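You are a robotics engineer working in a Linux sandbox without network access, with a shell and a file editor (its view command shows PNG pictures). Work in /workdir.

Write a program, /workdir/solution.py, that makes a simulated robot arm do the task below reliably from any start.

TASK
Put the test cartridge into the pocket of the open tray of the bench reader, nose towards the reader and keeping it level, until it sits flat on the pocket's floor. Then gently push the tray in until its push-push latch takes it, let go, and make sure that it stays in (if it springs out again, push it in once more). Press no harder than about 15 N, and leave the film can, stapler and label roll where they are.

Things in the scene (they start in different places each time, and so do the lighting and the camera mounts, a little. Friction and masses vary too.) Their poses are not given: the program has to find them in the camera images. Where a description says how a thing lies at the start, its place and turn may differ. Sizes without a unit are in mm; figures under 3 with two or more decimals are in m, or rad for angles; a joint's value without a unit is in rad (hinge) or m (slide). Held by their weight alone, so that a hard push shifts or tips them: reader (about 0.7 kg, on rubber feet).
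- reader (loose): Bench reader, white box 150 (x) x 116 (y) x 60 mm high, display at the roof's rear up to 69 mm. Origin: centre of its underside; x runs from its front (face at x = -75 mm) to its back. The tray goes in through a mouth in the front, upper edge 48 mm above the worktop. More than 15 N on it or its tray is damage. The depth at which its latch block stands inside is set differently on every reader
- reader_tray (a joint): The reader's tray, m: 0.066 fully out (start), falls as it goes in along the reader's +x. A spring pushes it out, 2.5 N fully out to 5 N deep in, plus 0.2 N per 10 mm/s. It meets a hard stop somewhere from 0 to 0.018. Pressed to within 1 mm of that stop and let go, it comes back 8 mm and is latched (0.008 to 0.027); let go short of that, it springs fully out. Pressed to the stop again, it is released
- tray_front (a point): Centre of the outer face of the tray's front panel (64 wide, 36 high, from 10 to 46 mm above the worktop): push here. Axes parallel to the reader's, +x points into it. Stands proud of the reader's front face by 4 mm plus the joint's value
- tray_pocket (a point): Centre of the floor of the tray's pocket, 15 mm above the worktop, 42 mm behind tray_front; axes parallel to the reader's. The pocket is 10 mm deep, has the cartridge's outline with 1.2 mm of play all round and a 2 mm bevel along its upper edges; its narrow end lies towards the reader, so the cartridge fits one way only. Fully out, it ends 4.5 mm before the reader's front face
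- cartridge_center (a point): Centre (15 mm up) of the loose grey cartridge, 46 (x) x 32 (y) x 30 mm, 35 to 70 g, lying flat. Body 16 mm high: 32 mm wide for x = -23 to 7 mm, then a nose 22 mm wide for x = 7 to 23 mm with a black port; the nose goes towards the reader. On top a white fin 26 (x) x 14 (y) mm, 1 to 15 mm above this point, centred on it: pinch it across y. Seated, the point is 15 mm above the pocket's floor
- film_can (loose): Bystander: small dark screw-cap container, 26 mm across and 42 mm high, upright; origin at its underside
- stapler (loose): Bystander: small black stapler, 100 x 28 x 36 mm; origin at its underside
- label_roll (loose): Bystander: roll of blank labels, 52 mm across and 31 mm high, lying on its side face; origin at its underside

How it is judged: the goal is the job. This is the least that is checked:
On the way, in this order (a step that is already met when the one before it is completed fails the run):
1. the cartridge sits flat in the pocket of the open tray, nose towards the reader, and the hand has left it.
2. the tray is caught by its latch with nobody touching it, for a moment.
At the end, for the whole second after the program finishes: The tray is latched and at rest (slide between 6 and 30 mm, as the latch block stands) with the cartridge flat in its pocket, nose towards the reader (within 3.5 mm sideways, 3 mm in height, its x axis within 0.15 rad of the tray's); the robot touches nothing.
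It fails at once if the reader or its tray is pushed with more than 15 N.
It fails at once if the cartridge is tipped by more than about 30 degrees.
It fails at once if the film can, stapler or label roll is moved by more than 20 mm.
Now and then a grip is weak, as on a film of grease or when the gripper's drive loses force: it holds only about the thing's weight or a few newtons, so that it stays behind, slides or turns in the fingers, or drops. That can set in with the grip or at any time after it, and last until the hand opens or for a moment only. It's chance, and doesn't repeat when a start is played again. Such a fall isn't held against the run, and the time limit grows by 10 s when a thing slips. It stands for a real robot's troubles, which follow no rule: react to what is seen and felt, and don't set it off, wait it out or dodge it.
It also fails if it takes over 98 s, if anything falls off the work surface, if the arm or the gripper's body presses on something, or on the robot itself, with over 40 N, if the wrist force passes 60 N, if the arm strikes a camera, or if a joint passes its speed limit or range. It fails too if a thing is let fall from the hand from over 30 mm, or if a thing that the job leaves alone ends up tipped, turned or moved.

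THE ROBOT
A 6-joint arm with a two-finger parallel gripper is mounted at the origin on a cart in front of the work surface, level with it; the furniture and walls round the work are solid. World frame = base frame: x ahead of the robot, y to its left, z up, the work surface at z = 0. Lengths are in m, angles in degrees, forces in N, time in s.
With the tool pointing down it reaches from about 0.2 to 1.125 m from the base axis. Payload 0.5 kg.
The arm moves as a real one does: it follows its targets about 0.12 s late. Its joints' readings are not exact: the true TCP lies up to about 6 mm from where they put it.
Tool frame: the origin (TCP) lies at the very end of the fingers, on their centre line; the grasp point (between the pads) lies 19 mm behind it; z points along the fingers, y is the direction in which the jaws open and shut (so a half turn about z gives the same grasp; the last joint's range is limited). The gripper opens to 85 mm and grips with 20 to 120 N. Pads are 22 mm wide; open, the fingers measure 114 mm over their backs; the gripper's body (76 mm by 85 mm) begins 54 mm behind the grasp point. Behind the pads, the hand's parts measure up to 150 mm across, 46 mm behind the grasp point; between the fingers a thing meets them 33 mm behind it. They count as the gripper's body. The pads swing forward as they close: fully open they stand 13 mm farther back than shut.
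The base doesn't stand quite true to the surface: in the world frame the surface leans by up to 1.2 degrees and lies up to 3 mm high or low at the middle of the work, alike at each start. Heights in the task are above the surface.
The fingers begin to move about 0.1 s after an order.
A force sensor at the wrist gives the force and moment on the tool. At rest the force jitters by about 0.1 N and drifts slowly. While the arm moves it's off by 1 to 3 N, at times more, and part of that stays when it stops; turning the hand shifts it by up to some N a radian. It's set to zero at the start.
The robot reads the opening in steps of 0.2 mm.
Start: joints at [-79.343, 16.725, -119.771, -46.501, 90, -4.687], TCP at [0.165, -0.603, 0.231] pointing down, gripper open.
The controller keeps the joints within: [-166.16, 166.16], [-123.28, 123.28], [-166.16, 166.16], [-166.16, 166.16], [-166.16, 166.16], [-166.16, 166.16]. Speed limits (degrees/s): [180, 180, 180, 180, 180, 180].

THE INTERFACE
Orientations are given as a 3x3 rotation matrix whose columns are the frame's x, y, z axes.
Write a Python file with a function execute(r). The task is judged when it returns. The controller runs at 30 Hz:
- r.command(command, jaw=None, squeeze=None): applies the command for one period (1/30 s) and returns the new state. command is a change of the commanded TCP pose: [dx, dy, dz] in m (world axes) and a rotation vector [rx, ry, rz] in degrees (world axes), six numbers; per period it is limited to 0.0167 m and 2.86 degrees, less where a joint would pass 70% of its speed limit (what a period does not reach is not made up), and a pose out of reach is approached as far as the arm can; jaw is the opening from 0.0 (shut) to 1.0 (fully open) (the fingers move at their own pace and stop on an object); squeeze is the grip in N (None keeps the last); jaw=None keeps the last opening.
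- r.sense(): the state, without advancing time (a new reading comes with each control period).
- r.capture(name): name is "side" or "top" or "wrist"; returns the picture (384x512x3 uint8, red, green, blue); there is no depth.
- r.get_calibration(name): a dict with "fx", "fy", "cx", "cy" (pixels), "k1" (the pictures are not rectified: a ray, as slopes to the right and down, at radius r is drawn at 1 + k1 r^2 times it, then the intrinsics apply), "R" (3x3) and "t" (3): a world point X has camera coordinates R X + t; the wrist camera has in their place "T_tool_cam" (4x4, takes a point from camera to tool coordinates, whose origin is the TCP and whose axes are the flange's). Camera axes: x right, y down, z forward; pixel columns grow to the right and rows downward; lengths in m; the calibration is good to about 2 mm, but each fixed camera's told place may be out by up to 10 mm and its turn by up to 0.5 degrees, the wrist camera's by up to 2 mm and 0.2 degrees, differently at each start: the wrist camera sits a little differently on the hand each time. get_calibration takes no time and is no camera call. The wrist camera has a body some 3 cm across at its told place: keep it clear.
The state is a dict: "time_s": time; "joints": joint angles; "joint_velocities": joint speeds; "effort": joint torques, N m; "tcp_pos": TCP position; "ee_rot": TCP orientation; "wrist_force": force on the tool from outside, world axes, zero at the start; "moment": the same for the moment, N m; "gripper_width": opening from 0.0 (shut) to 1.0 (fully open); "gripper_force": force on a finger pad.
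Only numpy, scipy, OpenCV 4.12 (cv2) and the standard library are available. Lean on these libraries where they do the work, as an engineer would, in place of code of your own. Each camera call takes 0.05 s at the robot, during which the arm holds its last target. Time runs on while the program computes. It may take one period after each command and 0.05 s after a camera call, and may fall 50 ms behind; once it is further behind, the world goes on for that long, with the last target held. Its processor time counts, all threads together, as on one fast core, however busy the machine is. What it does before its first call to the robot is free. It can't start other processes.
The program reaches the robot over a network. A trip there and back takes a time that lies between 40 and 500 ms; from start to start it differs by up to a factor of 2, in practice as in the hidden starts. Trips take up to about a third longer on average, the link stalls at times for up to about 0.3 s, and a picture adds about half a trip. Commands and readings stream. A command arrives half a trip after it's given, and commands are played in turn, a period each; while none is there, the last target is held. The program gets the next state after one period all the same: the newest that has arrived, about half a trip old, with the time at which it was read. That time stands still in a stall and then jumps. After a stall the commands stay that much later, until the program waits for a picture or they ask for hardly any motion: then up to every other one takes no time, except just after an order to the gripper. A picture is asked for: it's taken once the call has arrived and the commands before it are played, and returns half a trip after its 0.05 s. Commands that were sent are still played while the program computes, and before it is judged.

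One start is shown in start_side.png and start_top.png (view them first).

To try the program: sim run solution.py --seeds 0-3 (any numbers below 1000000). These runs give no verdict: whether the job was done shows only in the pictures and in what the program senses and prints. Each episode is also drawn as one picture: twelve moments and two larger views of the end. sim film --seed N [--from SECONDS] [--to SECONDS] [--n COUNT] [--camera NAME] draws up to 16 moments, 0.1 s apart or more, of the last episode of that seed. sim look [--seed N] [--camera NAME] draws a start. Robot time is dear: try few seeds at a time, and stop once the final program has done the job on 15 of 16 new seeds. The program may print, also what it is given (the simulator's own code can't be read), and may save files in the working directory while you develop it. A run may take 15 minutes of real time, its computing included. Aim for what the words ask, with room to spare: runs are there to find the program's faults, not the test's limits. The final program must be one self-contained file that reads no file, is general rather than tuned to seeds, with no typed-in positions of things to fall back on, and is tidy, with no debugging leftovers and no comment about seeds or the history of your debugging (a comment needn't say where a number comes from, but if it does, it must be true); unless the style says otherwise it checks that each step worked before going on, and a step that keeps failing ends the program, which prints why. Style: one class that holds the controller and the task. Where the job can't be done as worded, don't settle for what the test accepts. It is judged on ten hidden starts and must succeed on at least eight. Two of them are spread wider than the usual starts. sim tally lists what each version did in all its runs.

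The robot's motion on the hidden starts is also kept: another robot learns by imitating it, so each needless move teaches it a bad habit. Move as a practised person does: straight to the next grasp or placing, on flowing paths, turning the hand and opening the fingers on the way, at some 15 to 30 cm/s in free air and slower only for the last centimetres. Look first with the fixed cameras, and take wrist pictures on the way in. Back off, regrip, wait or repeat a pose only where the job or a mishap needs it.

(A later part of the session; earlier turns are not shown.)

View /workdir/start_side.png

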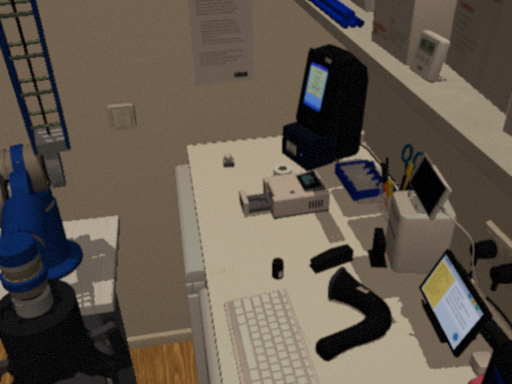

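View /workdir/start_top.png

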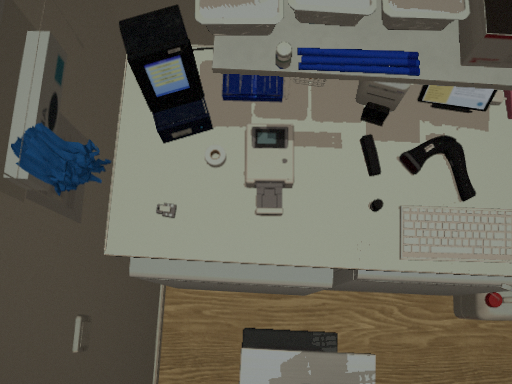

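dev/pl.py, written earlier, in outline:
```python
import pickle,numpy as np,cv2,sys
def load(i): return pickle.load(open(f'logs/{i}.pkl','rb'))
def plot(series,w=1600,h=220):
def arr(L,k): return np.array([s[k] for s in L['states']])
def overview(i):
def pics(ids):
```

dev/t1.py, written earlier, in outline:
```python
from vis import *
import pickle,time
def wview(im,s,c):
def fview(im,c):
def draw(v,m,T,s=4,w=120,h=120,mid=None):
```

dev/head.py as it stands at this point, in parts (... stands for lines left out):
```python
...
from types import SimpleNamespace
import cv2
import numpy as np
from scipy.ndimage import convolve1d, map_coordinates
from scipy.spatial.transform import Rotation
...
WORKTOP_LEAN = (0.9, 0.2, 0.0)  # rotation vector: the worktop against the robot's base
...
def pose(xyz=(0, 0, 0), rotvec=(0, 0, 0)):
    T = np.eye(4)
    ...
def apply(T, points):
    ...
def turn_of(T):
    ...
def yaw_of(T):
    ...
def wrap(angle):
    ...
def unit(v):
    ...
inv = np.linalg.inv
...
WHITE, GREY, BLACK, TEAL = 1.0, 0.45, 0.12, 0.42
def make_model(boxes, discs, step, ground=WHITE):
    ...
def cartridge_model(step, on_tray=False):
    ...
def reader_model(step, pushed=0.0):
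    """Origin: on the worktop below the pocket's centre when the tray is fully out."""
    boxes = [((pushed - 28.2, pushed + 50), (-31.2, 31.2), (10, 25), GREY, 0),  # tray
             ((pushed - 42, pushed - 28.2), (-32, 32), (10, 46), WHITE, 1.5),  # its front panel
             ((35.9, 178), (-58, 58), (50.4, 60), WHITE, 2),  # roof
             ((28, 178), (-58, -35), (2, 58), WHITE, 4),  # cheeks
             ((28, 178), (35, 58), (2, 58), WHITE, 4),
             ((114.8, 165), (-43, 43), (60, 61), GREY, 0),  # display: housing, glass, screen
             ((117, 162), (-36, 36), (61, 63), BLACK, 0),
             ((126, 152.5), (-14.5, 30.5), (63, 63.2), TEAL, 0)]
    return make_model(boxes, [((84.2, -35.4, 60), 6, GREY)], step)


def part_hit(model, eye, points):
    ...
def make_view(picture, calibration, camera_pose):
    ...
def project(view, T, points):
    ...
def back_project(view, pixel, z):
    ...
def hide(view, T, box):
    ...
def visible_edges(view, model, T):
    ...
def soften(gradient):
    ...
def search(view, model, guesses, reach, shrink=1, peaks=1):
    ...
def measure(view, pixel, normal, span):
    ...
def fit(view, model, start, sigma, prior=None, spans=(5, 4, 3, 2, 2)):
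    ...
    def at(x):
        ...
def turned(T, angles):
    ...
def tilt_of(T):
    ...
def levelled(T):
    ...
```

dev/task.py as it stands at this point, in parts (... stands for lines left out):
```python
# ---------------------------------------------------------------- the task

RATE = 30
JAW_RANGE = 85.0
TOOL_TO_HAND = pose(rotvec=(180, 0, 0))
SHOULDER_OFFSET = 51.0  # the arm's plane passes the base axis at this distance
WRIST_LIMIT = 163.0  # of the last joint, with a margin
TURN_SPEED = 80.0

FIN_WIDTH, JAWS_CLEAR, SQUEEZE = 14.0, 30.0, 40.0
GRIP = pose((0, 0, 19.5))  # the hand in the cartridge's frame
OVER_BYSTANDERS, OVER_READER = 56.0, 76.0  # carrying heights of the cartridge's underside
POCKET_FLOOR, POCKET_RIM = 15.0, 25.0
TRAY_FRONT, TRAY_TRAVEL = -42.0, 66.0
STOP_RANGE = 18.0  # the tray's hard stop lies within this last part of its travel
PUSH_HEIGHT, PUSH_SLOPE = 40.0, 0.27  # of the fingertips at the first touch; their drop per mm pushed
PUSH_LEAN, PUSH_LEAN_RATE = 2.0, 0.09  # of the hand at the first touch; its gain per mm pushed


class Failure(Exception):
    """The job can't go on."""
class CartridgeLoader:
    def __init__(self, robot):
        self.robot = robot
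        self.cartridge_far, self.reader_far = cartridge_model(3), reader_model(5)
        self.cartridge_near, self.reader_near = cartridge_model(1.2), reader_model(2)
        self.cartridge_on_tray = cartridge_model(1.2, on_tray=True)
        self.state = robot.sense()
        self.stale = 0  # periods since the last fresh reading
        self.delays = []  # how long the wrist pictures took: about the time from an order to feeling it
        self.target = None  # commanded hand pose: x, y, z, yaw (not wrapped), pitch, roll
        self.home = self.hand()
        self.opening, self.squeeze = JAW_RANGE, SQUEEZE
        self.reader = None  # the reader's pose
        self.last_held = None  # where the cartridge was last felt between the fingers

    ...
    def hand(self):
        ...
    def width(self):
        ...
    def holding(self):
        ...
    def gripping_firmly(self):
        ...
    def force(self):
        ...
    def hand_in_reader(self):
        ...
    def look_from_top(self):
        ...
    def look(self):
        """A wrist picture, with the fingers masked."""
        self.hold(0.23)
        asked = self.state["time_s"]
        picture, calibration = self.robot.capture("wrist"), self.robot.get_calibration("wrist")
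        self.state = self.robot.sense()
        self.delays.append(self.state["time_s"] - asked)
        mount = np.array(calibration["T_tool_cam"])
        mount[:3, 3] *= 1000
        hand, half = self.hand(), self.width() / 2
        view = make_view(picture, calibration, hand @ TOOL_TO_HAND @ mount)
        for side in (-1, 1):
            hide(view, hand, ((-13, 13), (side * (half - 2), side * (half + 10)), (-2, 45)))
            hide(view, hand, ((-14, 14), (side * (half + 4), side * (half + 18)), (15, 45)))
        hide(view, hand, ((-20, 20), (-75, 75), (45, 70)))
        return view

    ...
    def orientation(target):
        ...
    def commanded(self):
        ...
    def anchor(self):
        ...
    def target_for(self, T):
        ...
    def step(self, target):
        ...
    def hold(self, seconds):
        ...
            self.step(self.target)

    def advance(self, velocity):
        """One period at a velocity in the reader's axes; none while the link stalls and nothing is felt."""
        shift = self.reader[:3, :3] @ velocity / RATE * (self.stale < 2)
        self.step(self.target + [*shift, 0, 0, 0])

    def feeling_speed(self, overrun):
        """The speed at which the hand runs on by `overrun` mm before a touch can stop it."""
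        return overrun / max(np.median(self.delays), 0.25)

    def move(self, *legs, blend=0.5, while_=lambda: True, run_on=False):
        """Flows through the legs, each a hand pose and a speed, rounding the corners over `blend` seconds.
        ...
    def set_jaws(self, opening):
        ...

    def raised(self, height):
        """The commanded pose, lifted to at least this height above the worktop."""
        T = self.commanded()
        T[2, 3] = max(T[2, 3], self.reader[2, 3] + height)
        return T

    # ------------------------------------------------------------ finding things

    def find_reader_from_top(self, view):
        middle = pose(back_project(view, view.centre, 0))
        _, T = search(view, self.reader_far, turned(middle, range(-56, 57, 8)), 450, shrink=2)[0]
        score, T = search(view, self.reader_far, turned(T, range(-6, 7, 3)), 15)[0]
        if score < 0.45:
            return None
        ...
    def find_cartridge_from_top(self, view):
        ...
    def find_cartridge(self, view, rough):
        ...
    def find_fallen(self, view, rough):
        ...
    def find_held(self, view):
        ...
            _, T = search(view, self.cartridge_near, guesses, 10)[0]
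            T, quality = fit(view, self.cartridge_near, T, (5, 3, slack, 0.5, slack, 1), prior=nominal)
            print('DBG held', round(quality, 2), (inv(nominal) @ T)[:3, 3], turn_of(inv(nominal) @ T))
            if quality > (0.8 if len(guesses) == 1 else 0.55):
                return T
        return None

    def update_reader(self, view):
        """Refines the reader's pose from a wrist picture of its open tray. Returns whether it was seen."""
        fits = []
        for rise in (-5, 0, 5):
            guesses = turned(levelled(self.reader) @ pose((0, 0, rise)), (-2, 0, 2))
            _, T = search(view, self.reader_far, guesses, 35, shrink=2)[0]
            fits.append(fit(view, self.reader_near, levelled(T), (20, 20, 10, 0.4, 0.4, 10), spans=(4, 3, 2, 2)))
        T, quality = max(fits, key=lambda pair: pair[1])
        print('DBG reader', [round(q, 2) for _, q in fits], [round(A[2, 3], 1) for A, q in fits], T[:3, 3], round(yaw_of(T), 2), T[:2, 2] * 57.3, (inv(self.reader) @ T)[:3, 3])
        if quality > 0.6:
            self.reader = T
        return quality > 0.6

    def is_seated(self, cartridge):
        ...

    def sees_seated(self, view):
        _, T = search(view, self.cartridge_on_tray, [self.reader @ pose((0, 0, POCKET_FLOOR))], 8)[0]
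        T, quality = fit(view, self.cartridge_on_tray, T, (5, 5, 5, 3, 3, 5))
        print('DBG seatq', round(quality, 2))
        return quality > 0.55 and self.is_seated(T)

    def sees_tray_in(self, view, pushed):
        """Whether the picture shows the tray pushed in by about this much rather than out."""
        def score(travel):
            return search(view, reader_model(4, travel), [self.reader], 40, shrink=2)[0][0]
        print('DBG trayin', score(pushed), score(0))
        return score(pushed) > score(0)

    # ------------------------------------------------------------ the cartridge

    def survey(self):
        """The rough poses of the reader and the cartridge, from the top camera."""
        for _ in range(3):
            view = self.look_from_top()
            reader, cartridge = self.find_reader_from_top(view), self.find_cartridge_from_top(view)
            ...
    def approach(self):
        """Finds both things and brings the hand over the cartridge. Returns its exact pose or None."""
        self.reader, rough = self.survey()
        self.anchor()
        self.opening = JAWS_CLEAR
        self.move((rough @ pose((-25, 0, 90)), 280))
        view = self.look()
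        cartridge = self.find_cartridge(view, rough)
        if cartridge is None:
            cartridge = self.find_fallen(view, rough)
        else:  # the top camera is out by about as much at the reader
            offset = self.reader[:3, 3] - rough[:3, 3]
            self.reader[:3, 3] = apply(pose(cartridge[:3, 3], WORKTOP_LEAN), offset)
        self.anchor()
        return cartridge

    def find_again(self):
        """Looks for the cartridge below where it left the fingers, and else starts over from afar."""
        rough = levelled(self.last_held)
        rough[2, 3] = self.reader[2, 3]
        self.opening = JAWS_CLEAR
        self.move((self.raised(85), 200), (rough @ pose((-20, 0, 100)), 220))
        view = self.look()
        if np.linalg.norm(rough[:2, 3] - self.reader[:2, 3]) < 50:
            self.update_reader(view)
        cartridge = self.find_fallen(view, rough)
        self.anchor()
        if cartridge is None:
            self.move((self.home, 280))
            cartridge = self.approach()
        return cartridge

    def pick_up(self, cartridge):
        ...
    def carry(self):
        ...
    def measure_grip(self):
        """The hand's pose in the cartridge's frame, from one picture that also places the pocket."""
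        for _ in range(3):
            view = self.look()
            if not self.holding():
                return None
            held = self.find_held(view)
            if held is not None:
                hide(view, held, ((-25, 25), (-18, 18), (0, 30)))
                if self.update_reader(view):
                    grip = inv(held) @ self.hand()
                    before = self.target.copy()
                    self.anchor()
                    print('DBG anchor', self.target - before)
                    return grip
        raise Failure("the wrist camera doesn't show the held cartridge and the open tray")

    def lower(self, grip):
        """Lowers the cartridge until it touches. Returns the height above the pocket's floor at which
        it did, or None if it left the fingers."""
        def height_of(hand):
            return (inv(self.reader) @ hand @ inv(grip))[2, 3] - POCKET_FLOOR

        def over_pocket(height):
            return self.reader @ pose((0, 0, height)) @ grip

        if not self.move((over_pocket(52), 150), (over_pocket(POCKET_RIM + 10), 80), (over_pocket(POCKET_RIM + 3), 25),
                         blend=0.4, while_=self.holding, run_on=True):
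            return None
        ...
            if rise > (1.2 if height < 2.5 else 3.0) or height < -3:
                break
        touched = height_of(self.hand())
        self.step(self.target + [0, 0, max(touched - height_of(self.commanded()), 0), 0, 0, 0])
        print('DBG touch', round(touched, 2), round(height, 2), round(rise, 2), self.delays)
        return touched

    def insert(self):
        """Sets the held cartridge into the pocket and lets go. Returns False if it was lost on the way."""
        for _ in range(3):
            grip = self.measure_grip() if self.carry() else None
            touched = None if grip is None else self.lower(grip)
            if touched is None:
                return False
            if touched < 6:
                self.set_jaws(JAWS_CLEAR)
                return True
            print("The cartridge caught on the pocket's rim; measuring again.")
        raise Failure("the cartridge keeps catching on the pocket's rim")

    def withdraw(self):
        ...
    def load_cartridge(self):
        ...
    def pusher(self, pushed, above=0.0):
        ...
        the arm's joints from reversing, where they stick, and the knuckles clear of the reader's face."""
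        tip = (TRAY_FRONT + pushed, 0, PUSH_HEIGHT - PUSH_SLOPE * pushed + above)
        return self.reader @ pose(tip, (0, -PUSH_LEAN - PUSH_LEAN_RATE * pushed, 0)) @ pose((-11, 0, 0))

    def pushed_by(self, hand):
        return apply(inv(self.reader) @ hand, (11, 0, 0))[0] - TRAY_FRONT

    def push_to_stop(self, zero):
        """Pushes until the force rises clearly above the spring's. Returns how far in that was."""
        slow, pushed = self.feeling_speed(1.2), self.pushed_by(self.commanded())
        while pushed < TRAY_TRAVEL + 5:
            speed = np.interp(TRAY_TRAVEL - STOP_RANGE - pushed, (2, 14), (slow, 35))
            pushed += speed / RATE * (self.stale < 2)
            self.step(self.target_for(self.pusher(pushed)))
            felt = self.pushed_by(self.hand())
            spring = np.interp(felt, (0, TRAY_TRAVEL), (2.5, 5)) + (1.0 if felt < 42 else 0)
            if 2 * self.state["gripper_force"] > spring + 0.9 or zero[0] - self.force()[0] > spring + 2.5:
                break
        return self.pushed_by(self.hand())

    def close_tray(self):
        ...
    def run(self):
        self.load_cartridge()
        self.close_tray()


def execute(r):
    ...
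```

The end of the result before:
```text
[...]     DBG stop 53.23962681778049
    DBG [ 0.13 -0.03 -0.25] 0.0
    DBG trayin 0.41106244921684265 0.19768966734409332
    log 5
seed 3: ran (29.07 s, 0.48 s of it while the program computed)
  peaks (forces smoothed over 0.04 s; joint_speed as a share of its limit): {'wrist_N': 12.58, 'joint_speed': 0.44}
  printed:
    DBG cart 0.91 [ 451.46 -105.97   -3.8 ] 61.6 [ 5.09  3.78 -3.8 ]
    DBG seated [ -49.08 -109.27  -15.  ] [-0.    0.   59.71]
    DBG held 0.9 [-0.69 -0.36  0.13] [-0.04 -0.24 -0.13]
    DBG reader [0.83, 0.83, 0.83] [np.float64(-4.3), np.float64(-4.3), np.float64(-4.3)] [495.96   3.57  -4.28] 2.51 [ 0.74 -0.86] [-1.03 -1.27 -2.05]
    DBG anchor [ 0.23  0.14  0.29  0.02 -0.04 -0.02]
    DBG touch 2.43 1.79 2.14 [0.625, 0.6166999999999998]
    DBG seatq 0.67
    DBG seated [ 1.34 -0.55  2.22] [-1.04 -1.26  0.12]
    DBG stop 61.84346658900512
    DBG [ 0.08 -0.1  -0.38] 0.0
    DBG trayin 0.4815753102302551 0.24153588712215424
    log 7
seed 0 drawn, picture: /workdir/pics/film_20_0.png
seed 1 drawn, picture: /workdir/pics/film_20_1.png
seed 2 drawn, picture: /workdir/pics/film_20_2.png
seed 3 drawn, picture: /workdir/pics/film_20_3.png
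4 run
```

```bash
cd /workdir/dev; cat > t5.py <<'E'
from pl import *
def lowplot(i):
    L=load(i); t=arr(L,'time_s'); p=arr(L,'tcp_pos')*1e3; F=arr(L,'wrist_force'); k0=L['pics'][2][4]; w=arr(L,'gripper_width')*85
    k1=k0+np.flatnonzero(w[k0:]>20)[0]+10; k1=min(k1,L['pics'][3][4]); low=k0+np.argmin(p[k0:k1,2])
    return plot([('F',t[k0:k1],F[k0:k1]),('dx,dy,dz/4',t[k0:k1],np.clip((p[k0:k1]-p[low])*[1,1,.25],-4,6))],h=200,w=800)
if __name__=='__main__':
  cv2.imwrite('m.png',np.vstack([pushplot(i,a)[:340] for i,a in ((6,-13.8),(8,12.6),(5,-11.5),(7,2.5))]))
  cv2.imwrite('m2.png',np.vstack([np.hstack([lowplot(6),lowplot(8)]),np.hstack([lowplot(5),lowplot(7)])]))
E
python3 t5.py
```

View /workdir/dev/m.png

View /workdir/dev/m2.png

View /workdir/pics/film_20_0.png

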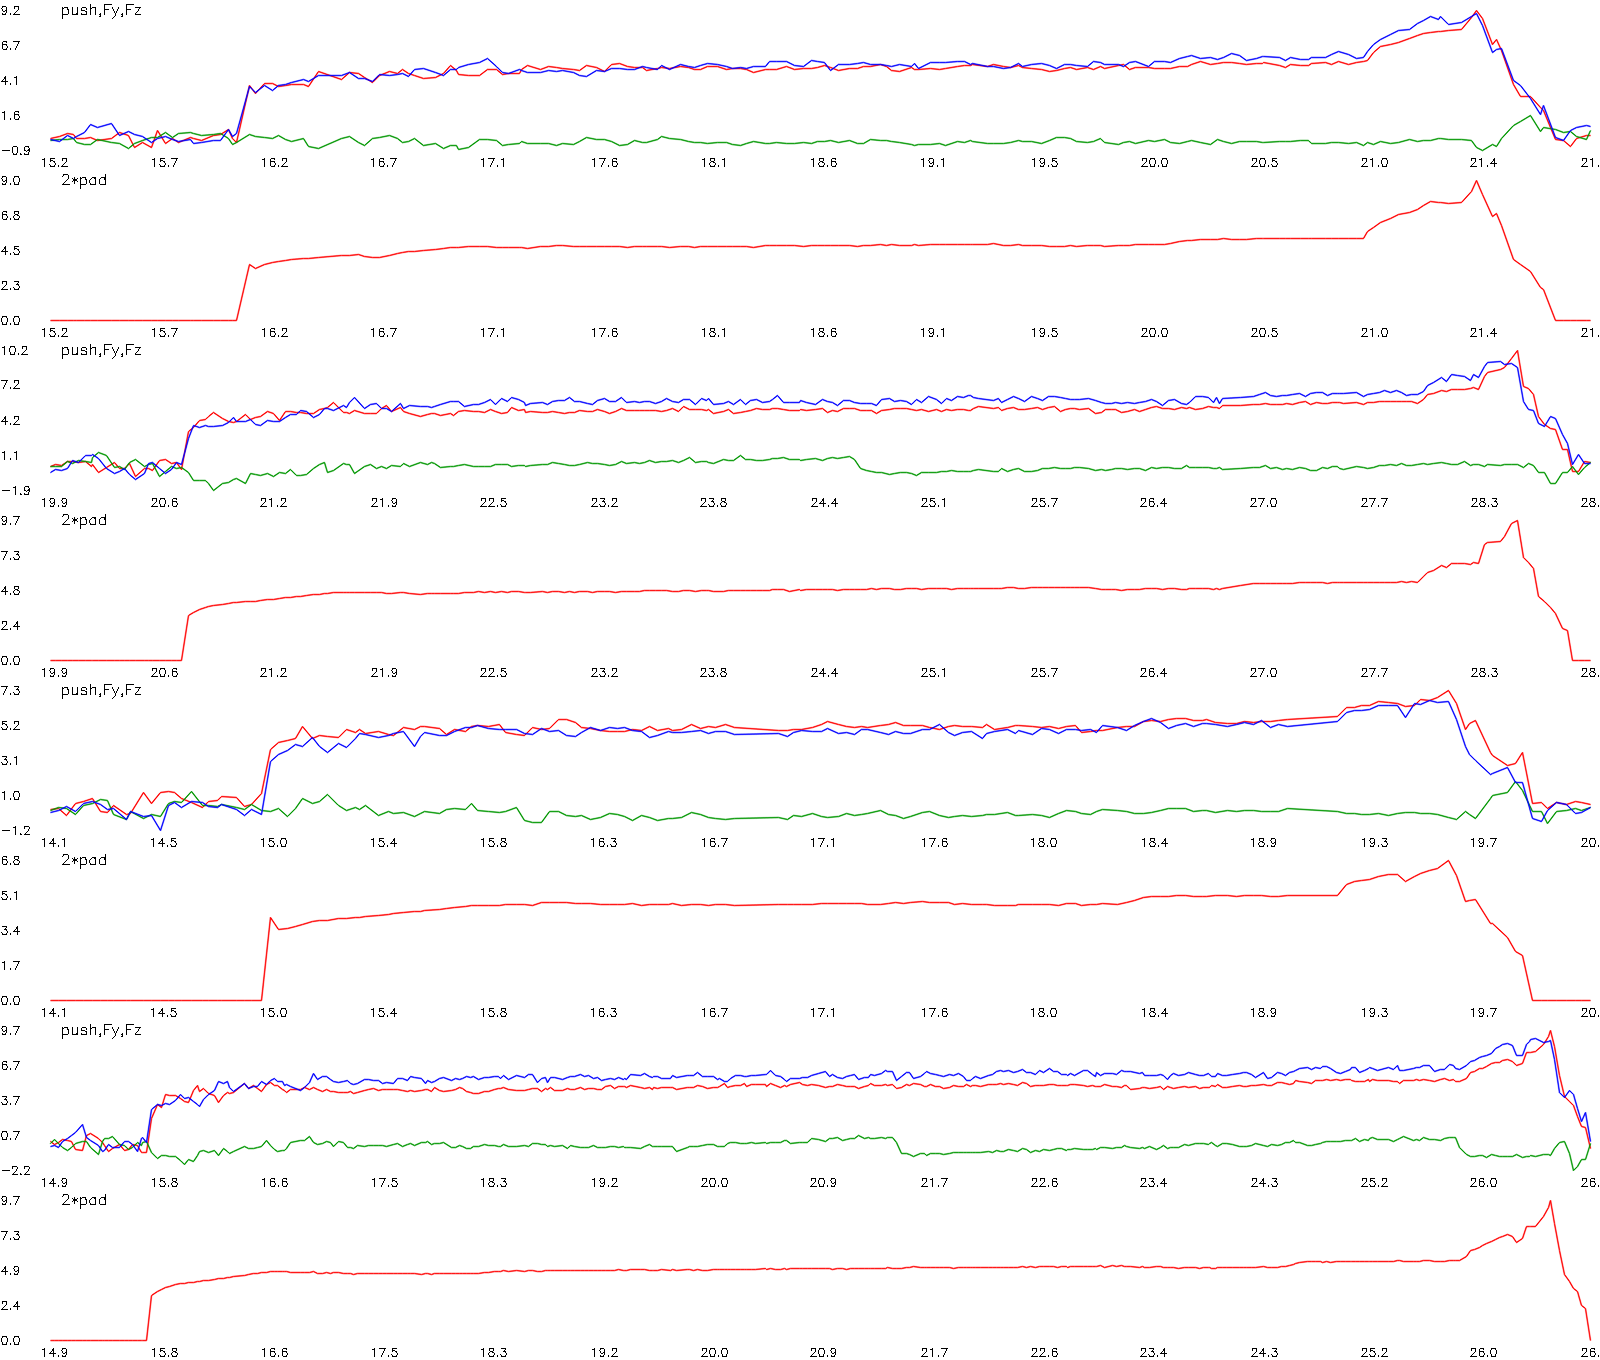

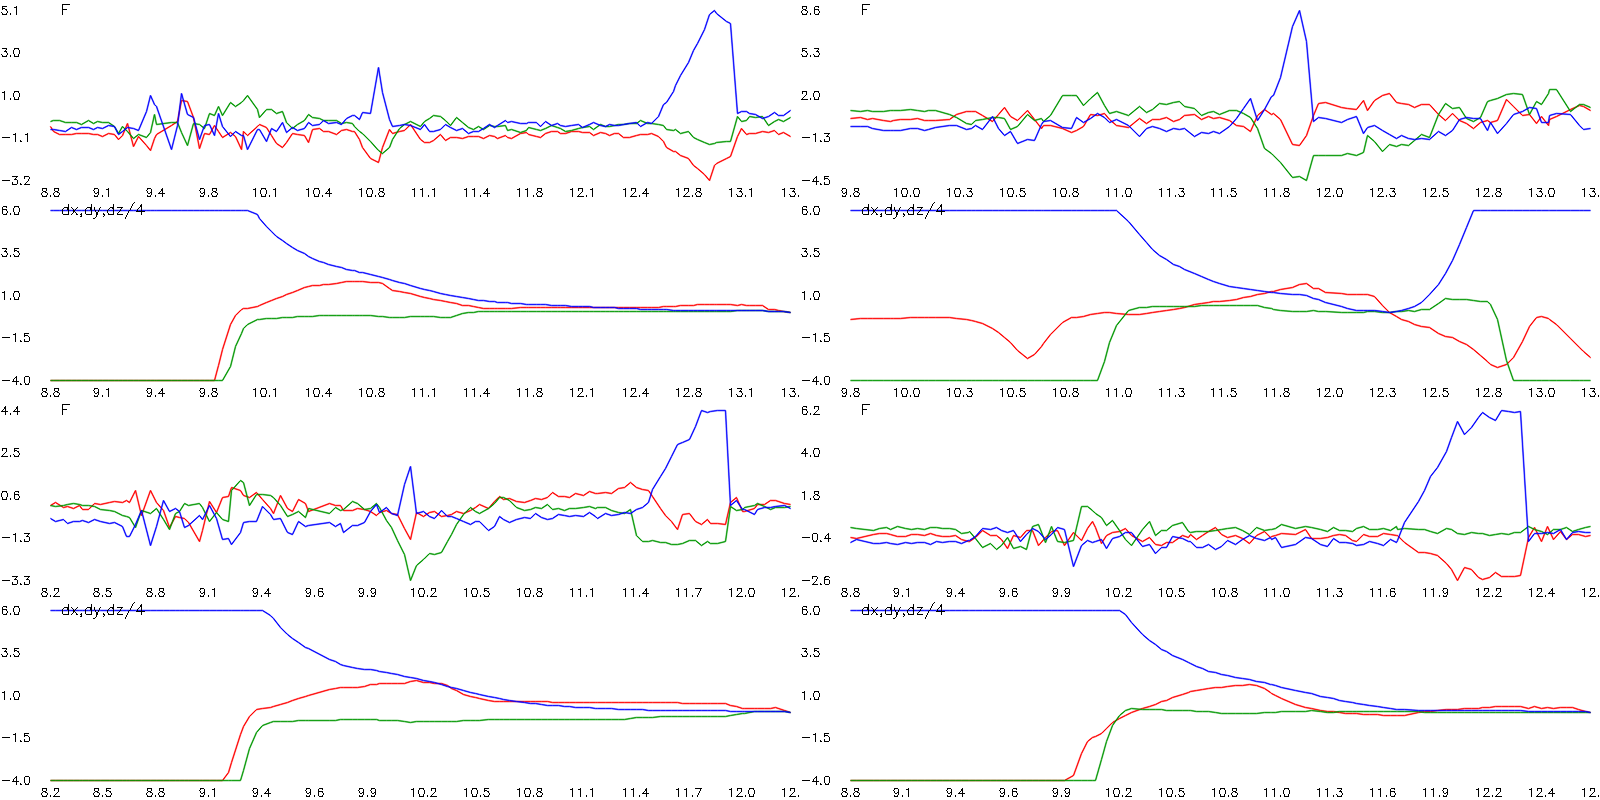

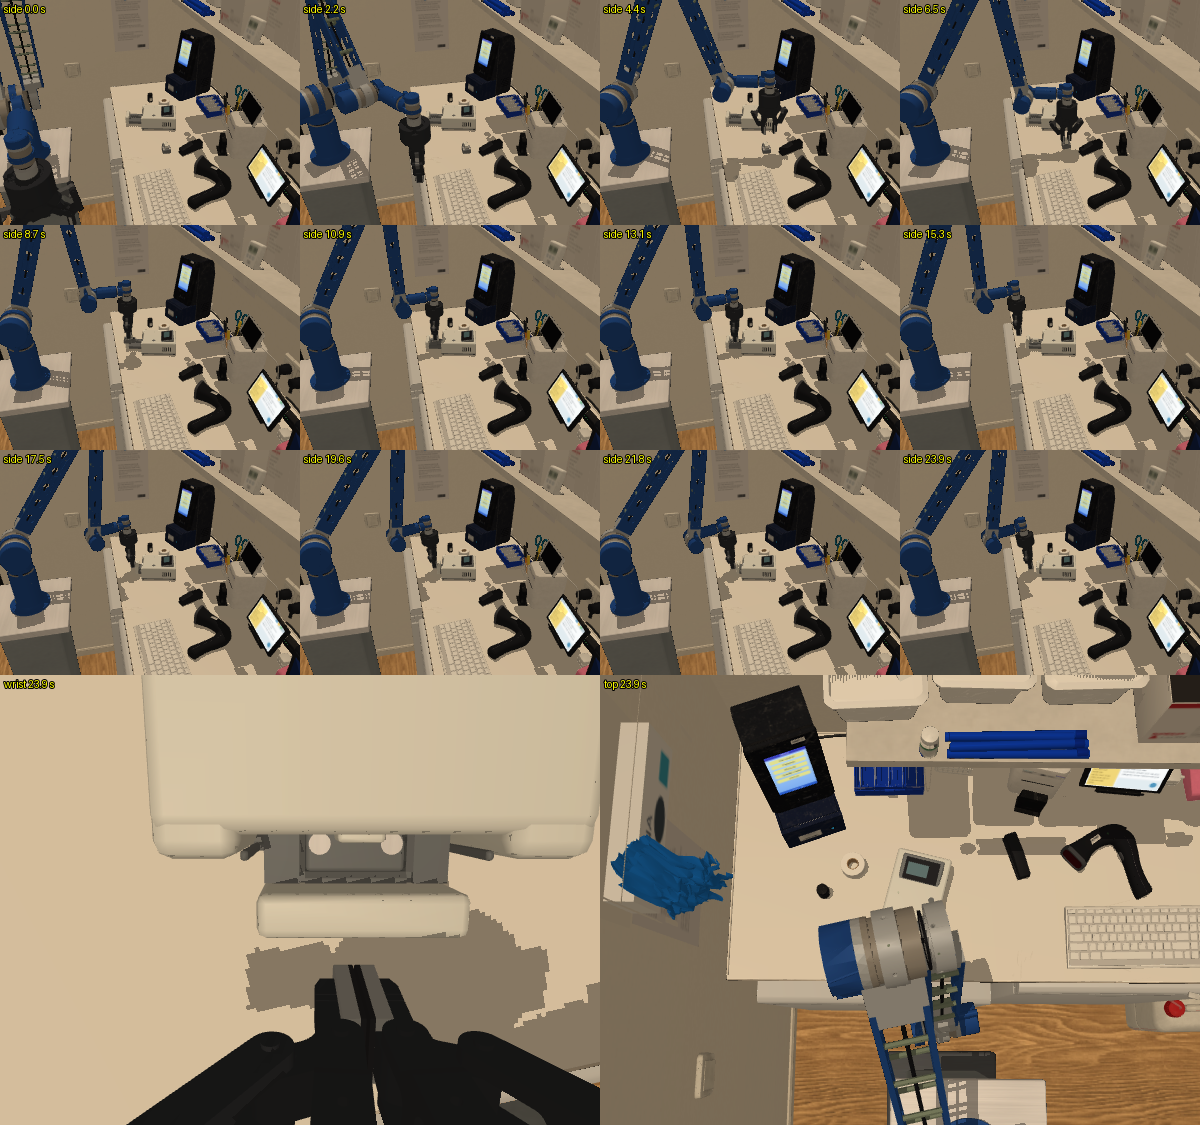

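```bash
cd /workdir/dev; cat > t6.py <<'E'
from pl import *
from head import *
from t1 import wview,show
np.set_printoptions(suppress=True,precision=2,linewidth=160)
def rm(zb):
    boxes = [((-28.2, 50), (-31.2, 31.2), (zb, 25), GREY, 0),((- 42, - 28.2), (-32, 32), (10, 46), WHITE, 1.5),((35.9, 178), (-58, 58), (50.4, 60), WHITE, 2),((28, 178), (-58, -35), (2, 58), WHITE, 4),((28, 178), (35, 58), (2, 58), WHITE, 4)]
    return make_model(boxes, [((84.2, -35.4, 60), 6, GREY)], 2)
for i,j,T0 in [(6,2,(438.6,129.7,0,-13.8)),(5,2,(513.5,97,-2.4,-11.5)),(8,2,(525.6,113.3,-2,13)),(7,2,(496,3.6,-4.3,2.5)),(4,7,(522.2,112.5,-3.4,11.5))]:
    n,im,s,c,k=load(i)['pics'][j]; v=wview(im,s,c); v.hidden=v.hidden.astype(np.uint8)
    for zb in (10,12,13,14,15):
        m=rm(zb); T,q=fit(v,m,levelled(pose(T0[:3],(0,0,T0[3]))),(20,20,10,.4,.4,10),spans=(4,3,2,2))
        side=np.sign(apply(inv(T),v.pose[:3,3])[1]); xs=np.linspace(-20,5,20); ys=np.arange(28,34,.05)*side
        P=np.stack([*np.meshgrid(xs,ys),np.full((len(ys),20),25)],-1); px=project(v,T,P); pr=map_coordinates(v.grey,px.T[::-1],order=3).mean(0); g=np.gradient(pr)
        p,px,nn,_,keep=visible_edges(v,m,T); o,val=measure(v,px,nn,2); b=m.part[keep]==5
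        print(i,zb,show(T),round(q,2),'crease',round(abs(ys[g.argmin()]),2),'button',o[b&val].std().round(2) if (b&val).any() else None)
E
python3 t6.py
```

```text
6 10 [438.51 129.72  -0.14 -13.79   0.27  -1.14] 0.92 crease 31.4 button 0.51
6 12 [438.71 129.39   0.4  -13.78   0.16  -0.92] 0.91 crease 31.3 button 0.66
6 13 [438.81 129.25   0.64 -13.77   0.09  -0.84] 0.9 crease 31.25 button 0.67
6 14 [438.89 129.12   0.87 -13.76   0.04  -0.77] 0.91 crease 31.2 button 0.65
6 15 [439.   129.05   1.12 -13.86  -0.08  -1.02] 0.89 crease 31.05 button 0.74
5 10 [513.71  97.06  -2.51 -11.52   0.63  -1.12] 0.86 crease 31.3 button 0.65
5 12 [513.91  96.79  -2.01 -11.55   0.51  -0.98] 0.86 crease 31.2 button 0.72
5 13 [514.01  96.66  -1.76 -11.56   0.46  -0.93] 0.85 crease 31.15 button 0.73
5 14 [514.12  96.51  -1.5  -11.58   0.39  -0.85] 0.84 crease 31.05 button 0.71
5 15 [514.22  96.4   -1.27 -11.57   0.33  -0.82] 0.84 crease 31.0 button 0.77
8 10 [525.58 113.29  -2.1   13.01   0.27  -1.11] 0.92 crease 31.45 button 0.18
8 12 [526.05 113.03  -1.35  12.95   0.01  -1.1 ] 0.9 crease 31.25 button 0.43
8 13 [526.26 112.91  -1.03  12.92  -0.1   -1.1 ] 0.89 crease 31.15 button 0.59
8 14 [526.46 112.8   -0.71  12.88  -0.2   -1.12] 0.89 crease 31.05 button 0.79
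8 15 [526.66 112.67  -0.38  12.88  -0.3   -1.1 ] 0.89 crease 30.95 button 0.87
7 10 [495.97   3.57  -4.27   2.51   0.74  -0.86] 0.83 crease 31.45 button 0.43
7 12 [496.2    3.37  -3.83   2.48   0.59  -0.79] 0.83 crease 31.3 button 0.08
7 13 [496.33   3.29  -3.59   2.45   0.52  -0.86] 0.83 crease 31.2 button None
7 14 [496.45   3.22  -3.36   2.42   0.46  -0.97] 0.83 crease 31.1 button None
7 15 [496.55   3.15  -3.17   2.38   0.41  -1.03] 0.82 crease 31.05 button 0.0
4 10 [522.8  112.87  -3.07  11.68   0.34  -0.74] 0.7 crease 31.5 button None
4 12 [523.34 113.89  -1.5   11.82  -0.1   -0.92] 0.69 crease 31.1 button None
4 13 [523.63 114.37  -0.77  11.87  -0.33  -1.01] 0.68 crease 30.9 button None
4 14 [523.25 114.93   0.31  11.69   0.03  -1.09] 0.62 crease 30.6 button None
4 15 [523.09 115.36   1.13  11.68   0.16  -1.01] 0.61 crease 30.35 button None
```

```bash
cd /workdir/dev; cat > ba2.py <<'E'
from pl import load
from head import *
from t1 import wview,show
import pickle,types
np.set_printoptions(suppress=True,linewidth=150,precision=2)
o,c,l=pickle.load(open('survey0.pkl','rb'))
D0=dict(w=31.2,zb=12.,lip=35.9,lipz=50.4,bx=84.2,by=-35.4,bz=60.5,br=6.); keys=list(D0)
def rm(x):
    D={k:D0[k]+x[i] for i,k in enumerate(keys)}
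    boxes = [((-28.2, 26), (-D['w'], D['w']), (D['zb'], 25), GREY, 0),((26,60), (-D['w'], D['w']), (D['zb'], 25), GREY, 0),((- 42, - 28.2), (-32, 32), (10, 46), WHITE, 1.5),((D['lip'], 178), (-58, 58), (D['lipz'], D['bz']), WHITE, 2),((28, 178), (-58, -35), (2, 58), WHITE, 4),((28, 178), (35, 58), (2, 58), WHITE, 4)]
    m=make_model(boxes, [((D['bx'], D['by'], D['bz']), D['br'], GREY)], 2); return m,D
V=[wview(*a,c) for a in o[6:]]; O=[levelled(pose((439.9,129,-1),(0,0,-14)))]; grp=[0]*8
for i,j,T0 in [(6,2,(438.7,129.4,0.4,-13.8)),(5,2,(513.9,96.8,-2,-11.5)),(8,2,(526,113,-1.3,13)),(7,2,(496.2,3.4,-3.8,2.5)),(4,7,(523.3,113.9,-1.5,11.8)),(4,6,(524.3,113,-1.4,12.4))]:
    n,im,s,cc,k=load(i)['pics'][j]; V.append(wview(im,s,cc)); O.append(levelled(pose(T0[:3],(0,0,T0[3])))); grp.append(len(O)-1)
N=len(V); x=np.zeros(14+6*len(O)+6*N); x[8:14]=[-1.5,-1,-.4,.12,.14,.23]
sig=np.r_[.1,[2]*7,[1.5]*3,[.2]*3,np.tile([10,10,10,.4,.4,5],len(O)),np.tile([.3]*3+[.05]*3,N)]; b0=14+6*len(O)
def view(i,x):
    w=types.SimpleNamespace(**V[i].__dict__); d=x[b0+6*i:b0+6*i+6]+(x[8:14] if grp[i]==0 else 0)
    w.pose=w.pose@pose(d[:3],d[3:]); w.from_world=inv(w.pose); return w
def obj(i,x): d=x[14+6*grp[i]:20+6*grp[i]]; return O[grp[i]]@pose(d[:3],d[3:])
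def pts(m,w,T,keep):
    eye=apply(inv(T),w.pose[:3,3]); out=unit(np.cross(m.along[keep],m.point[keep]-eye)); out*=np.sign((out*(m.n1+m.n2)[keep]).sum(1,keepdims=True))
    return project(w,T,m.point[keep]+m.rounding[keep]*out)
for span in (4,3,2,2,2):
    m,_=rm(x); data=[]
    for i in range(N):
        w=view(i,x); p,px,n,_,keep=visible_edges(w,m,obj(i,x)); off,val=measure(w,px,n,span); val&=np.isin(m.part[keep],(0,2,3,6))
        data.append((keep[val],(px+off[:,None]*n)[val],n[val]))
    def res(x,m=None):
        m=m or rm(x)[0]; return np.concatenate([((pts(m,view(i,x),obj(i,x),k)-t)*n).sum(1) for i,(k,t,n) in enumerate(data)])
    r0=res(x); J=np.stack([(res(x+1e-4*e,m if k>7 else None)-r0)/1e-4 for k,e in enumerate(np.eye(len(x)))],1); s=np.zeros(len(x))
    for _ in range(8):
        e=r0+J@s; w=1/(1+(e/(.25*span))**2)**1.5/.4**2
        H=J.T@(w[:,None]*J)+np.diag(sig**-2.); s=np.linalg.solve(H,-J.T@(w*r0)-x/sig**2)
    x+=s; print(span,np.median(abs(e)))
print({k:round(float(v),2) for k,v in rm(x)[1].items()},np.sqrt(np.diag(inv(H)))[:8],x[8:14])
for i in range(7,N): print(show(obj(i,x)))
E
python3 ba2.py
```

```text
4 0.17971016627004774
3 0.1678904735373206
2 0.1480500097322746
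2 0.13650377856050164
2 0.12551253040312393
{'w': 31.21, 'zb': 11.77, 'lip': 35.51, 'lipz': 51.3, 'bx': 83.3, 'by': -35.22, 'bz': 57.44, 'br': 5.56} [0.06 0.37 0.15 0.25 0.25 0.21 0.28 0.15] [-1.19 -0.78  0.27  0.17  0.15  0.23]
[439.95 129.13  -1.28 -14.05  -0.1   -1.11]
[438.74 129.39   0.46 -13.68   0.19  -0.82]
[513.8   96.85  -2.29 -11.4    0.69  -0.72]
[526.08 113.    -1.31  13.    -0.04  -0.93]
[496.06   3.47  -4.07   2.5    0.78  -0.96]
[523.24 113.74  -1.74  11.74   0.02  -0.88]
[524.17 113.17  -1.5   12.45  -0.04  -0.97]
```

```bash
cd /workdir/dev; python3 - <<'E'
h=open('head.py').read()
h=h.replace("(-31.2, 31.2), (10, 25)","(-31.15, 31.15), (12, 25)").replace("((35.9, 178), (-58, 58), (50.4, 60), WHITE, 2)","((35.5, 178), (-58, 58), (51.3, 57.4), WHITE, 2)").replace("((84.2, -35.4, 60), 6, GREY)","((83.3, -35.2, 57.4), 5.6, GREY)")
h=h.replace("(-58, -35), (2, 58)","(-58, -35), (2, 57)").replace("(35, 58), (2, 58)","(35, 58), (2, 57)").replace("(-43, 43), (60, 61)","(-43, 43), (57.4, 61)")
open('head.py','w').write(h)
s=open('task.py').read()
def rep(a,b):
    global s
    assert s.count(a)==1,a
    s=s.replace(a,b)
def between(a,b,new):
    global s
    i=s.index(a); j=s.index(b,i); s=s[:i]+new+s[j:]
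between('    def feeling_speed','    def move','''    def delay(self):
        """About how long it takes from an order to feeling its effect."""
        return max(np.median(self.picture_times), 0.25)

''')
rep("self.delays = []  # how long the wrist pictures took: about the time from an order to feeling it","self.picture_times = []  # how long the wrist pictures took")
rep("self.delays.append","self.picture_times.append")
rep('''        self.move((rough @ pose((-25, 0, 90)), 280))
''','''        over = rough @ pose((-25, 0, 90))
        self.move(*self.round_the_base(over, 280))
''')
rep("self.move((self.home, 280))","self.move(*self.round_the_base(self.home, 280))")
rep('''    # ------------------------------------------------------------ finding things
''','''    def round_the_base(self, T, speed):
        """The legs to T: straight, or bent outwards where the elbow would have to fold too far."""
        line = np.linspace(self.target, self.target_for(T), 21)
        radius = np.hypot(line[:, 0], line[:, 1])
        if radius.min() > NEAREST_REACH or radius.argmin() in (0, 20):
            return [(T, speed)]
        x, y, z, yaw, _, _ = line[radius.argmin()]
        scale = NEAREST_REACH / radius.min()
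        return [(pose((x * scale, y * scale, z), (0, 0, yaw)), speed), (T, speed)]

    # ------------------------------------------------------------ finding things
''')
rep("TURN_SPEED = 80.0\n","NEAREST_REACH = 330.0  # of the hand to the base axis, on long moves\nTURN_SPEED = 80.0\n")
between('    def sees_tray_in','    # ------------------------------------------------------------ the cartridge','''    def sees_tray_in(self, view):
        """Whether the picture is more like the reader with its tray latched than with its tray out."""
        out, *latched = (search(view, model, [self.reader], 40, shrink=2)[0][0]
                         for model in (self.reader_far, *self.reader_latched))
        print('DBG trayin', np.round([out, *latched], 2))
        return max(latched) > out

''')
rep('''on_tray=True)
''','''on_tray=True)
        self.reader_latched = [reader_model(5, pushed) for pushed in range(40, 59, 3)]
''')
between('        def over_pocket','    def insert','''        def over_pocket(height, pitch=0.0):
            return self.reader @ pose((0, 0, height), (0, pitch, 0)) @ grip

        # Straightening the hand on the way down gets the elbow to reverse, and stick, well above the rim.
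        if not self.move((over_pocket(53, 2.5), 150), (over_pocket(POCKET_RIM + 10, 0.4), 70),
                         (over_pocket(POCKET_RIM + 3), 25), blend=0.4, while_=self.holding, run_on=True):
            return None
        slow, quiet = 0.8 / self.delay(), [self.force()[2]]
        while (height := height_of(self.commanded())) > -3:
            self.advance((0, 0, -np.interp(height, (2, 4.5, 11, 13), (slow, 9, 9, 25))))
            if not self.holding():
                return None
            zero, near_floor = np.median(quiet[-25:]), height_of(self.hand()) < 3.5
            if self.force()[2] - zero < (1.2 if near_floor else 3.0):
                quiet.append(self.force()[2])
                continue
            if not near_floor:
                self.hold(self.delay())  # a brush with the bevel passes
                print('DBG brush', self.force()[2] - zero)
            if near_floor or self.force()[2] - zero > 2.0:
                break
        print('DBG touch', round(height_of(self.hand()), 2), round(height, 2), round(self.delay(), 2))
        return height_of(self.hand())

''')
between('    def push_to_stop','    def run(','''    def push_to_stop(self, margin):
        """Pushes the tray in until the pads feel a step of `margin` N, or the wrist much more than the spring.
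        Returns how far in that was."""
        zero = self.force()[0]
        self.move((self.pusher(-10, above=2), 110), (self.pusher(-2), 35), blend=0.4, run_on=True)
        first_stop = TRAY_TRAVEL - STOP_RANGE
        slow, pushed, record = 1.2 / self.delay(), self.pushed_by(self.commanded()), []
        while pushed < TRAY_TRAVEL + 7:
            if self.stale < 2:
                pushed += np.interp(first_stop - pushed, (3, 13), (slow, 35)) / RATE
            self.step(self.target_for(self.pusher(pushed)))
            felt, pads, wrist = self.pushed_by(self.hand()), 2 * self.state["gripper_force"], zero - self.force()[0]
            record.append((felt, pads))
            before = [force for at, force in record if felt - 2.0 < at < felt - 0.5] or [pads]
            if felt > first_stop - 5 and wrist > 4 and pads > np.median(before) + margin:
                break
            if wrist > np.interp(felt, (0, TRAY_TRAVEL), SPRING) + margin + (2 if felt > first_stop - 5 else 3.5):
                break
        print('DBG stop', round(felt, 1), round(pads, 2), round(wrist, 2), 'contact', [round(a, 1) for a, f in record if f > 0.5][:1])
        return felt

    def close_tray(self):
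        self.opening, self.squeeze = 1.0, 20.0
        for margin in (0.6, 1.0, 1.4):
            stop = self.push_to_stop(margin)
            self.move((self.pusher(stop - 26, above=-11), 60), blend=0.3)
            view = self.look()
            if self.sees_tray_in(view) and self.stays_clear():
                return
            print("The tray sprang out again; pushing it in once more.")
            self.move((self.pusher(-12, above=-25), 100), (self.pusher(-16, above=50), 150))
            if not self.update_reader(self.look(), 60):
                raise Failure("the tray is neither latched nor seen open")
        raise Failure("the tray doesn't latch")

    def stays_clear(self):
        """The fingers stand in the tray's way: if it isn't latched, it comes to press on them."""
        self.hold(0.5)
        return self.state["gripper_force"] < 0.4

''')
rep("def update_reader(self, view):","def update_reader(self, view, reach=35):")
rep("guesses, 35, shrink=2","guesses, reach, shrink=2")
rep("STOP_RANGE = 18.0","SPRING = (2.5, 5.0)  # N with the tray out and in\nSTOP_RANGE = 18.0")
rep('''        self.close_tray()
''','''        self.close_tray()
        print("The cartridge is seated and the tray is latched.")
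''')
rep('''                    before = self.target.copy()
''','')
rep('''                    print('DBG anchor', self.target - before)
''','')
rep("[round(A[2, 3], 1) for A, q in fits]","np.array([A[2, 3] for A, q in fits])")
open('task.py','w').write(s)
E
cat head.py task.py wrap.py > run.py; cd ..; sim run dev/run.py --seeds 1,4,103,129
```

```text
seed 1: ran (29.42 s, 0.42 s of it while the program computed)
  peaks (forces smoothed over 0.04 s; joint_speed as a share of its limit): {'wrist_N': 12.51, 'joint_speed': 0.47}
  printed:
    DBG cart 0.99 [ 550.16 -144.25   -5.63] 148.9 [-17.65  11.47  -5.63]
    DBG seated [ -32.44 -250.24  -15.  ] [ -0.    -0.   136.72]
    DBG held 0.86 [1.66 1.12 0.47] [ 0.06 -0.15 -0.15]
    DBG reader [0.93, 0.93, 0.93] [-0.74 -0.73 -0.73] [526.38 112.77  -0.74] 13.02 [-0.21 -0.83] [-1.62  6.08  0.77]
    DBG brush 0.8797965914092791
    DBG touch 0.59 -0.15 0.51
    DBG seatq 0.71
    DBG seated [0.08 0.29 0.2 ] [-0.85 -0.46 -0.12]
    DBG stop 58.9 6.06 5.89 contact [np.float64(2.4)]
    DBG trayin [0.17 0.4  0.49 0.49 0.43 0.47 0.42 0.63]
    The cartridge is seated and the tray is latched.
    log 11
seed 4: ran (28.78 s, 0.4 s of it while the program computed)
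  peaks (forces smoothed over 0.04 s; joint_speed as a share of its limit): {'wrist_N': 11.3, 'joint_speed': 0.51}
  printed:
    DBG cart 0.92 [ 513.75 -106.68   -6.74] 139.6 [-12.41  -1.75  -6.74]
    DBG seated [ 138.57 -280.6   -14.99] [ -0.     0.   151.99]
    DBG held 0.86 [ 0.56 -0.36 -0.14] [-0.04 -0.18 -0.04]
    DBG reader [0.74, 0.74, 0.75] [-0.31  0.28  0.32] [438.14 199.96   0.32] -11.95 [ 0.16 -1.16] [-1.13  2.73  1.98]
    DBG touch -1.11 -1.89 0.63
    DBG seatq 0.68
    DBG seated [ 1.17  0.55 -0.82] [-1.1  -0.3   0.26]
    DBG stop 54.1 6.05 6.49 contact [np.float64(-0.1)]
    DBG trayin [0.18 0.47 0.38 0.43 0.46 0.54 0.32 0.55]
    The cartridge is seated and the tray is latched.
    log 12
seed 103: ran (26.39 s, 0.38 s of it while the program computed)
  peaks (forces smoothed over 0.04 s; joint_speed as a share of its limit): {'wrist_N': 8.42, 'joint_speed': 0.4}
  printed:
    DBG cart 0.84 [407.04 166.51   0.86] -172.3 [ 2.61 18.28  0.86]
    DBG seated [-78.26 123.59 -15.  ] [ -0.     0.   177.73]
    DBG held 0.85 [ 0.24 -1.35  0.21] [-0.17 -0.6   0.08]
    DBG reader [0.93, 0.93, 0.93] [-3.09 -3.09 -3.09] [505.12  55.15  -3.09] 9.94 [ 0.47 -1.17] [-1.02 -3.17 -1.86]
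    DBG touch 1.38 0.7 0.53
    DBG seatq 0.66
    DBG seated [-2.24 -1.38  0.61] [-1.41  1.04  0.28]
    DBG stop 50.9 5.69 5.8 contact [np.float64(3.7)]
    DBG trayin [0.18 0.33 0.39 0.47 0.5  0.51 0.5  0.56]
    The cartridge is seated and the tray is latched.
    log 9
seed 129: ran (27.34 s, 0.41 s of it while the program computed)
  peaks (forces smoothed over 0.04 s; joint_speed as a share of its limit): {'wrist_N': 11.81, 'joint_speed': 0.43}
  printed:
    DBG cart 0.95 [590.75 -42.    -5.  ] 173.7 [-4.06  3.36 -5.  ]
    DBG seated [  86.66 -137.35  -15.  ] [  0.     0.   162.62]
    DBG held 0.88 [3.35 0.45 0.24] [-0.02 -0.78 -0.04]
    DBG reader [0.95, 0.95, 0.95] [-2.12 -2.11 -2.1 ] [478.26  80.16  -2.12] 11.3 [-0.02 -0.9 ] [-0.24  4.19  0.57]
    DBG brush 0.7548531375710361
    DBG touch -0.24 -0.98 0.52
    DBG seatq 0.82
    DBG seated [ 0.46 -0.34 -0.13] [-0.55 -0.25 -0.25]
    DBG stop 51.0 5.76 5.61 contact [np.float64(2.7)]
    DBG trayin [0.17 0.46 0.41 0.42 0.49 0.49 0.5  0.51]
    The cartridge is seated and the tray is latched.
    log 10
seed 1 drawn, picture: /workdir/pics/film_24_1.png
seed 4 drawn, picture: /workdir/pics/film_24_4.png
seed 103 drawn, picture: /workdir/pics/film_24_103.png
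seed 129 drawn, picture: /workdir/pics/film_24_129.png
4 run
```

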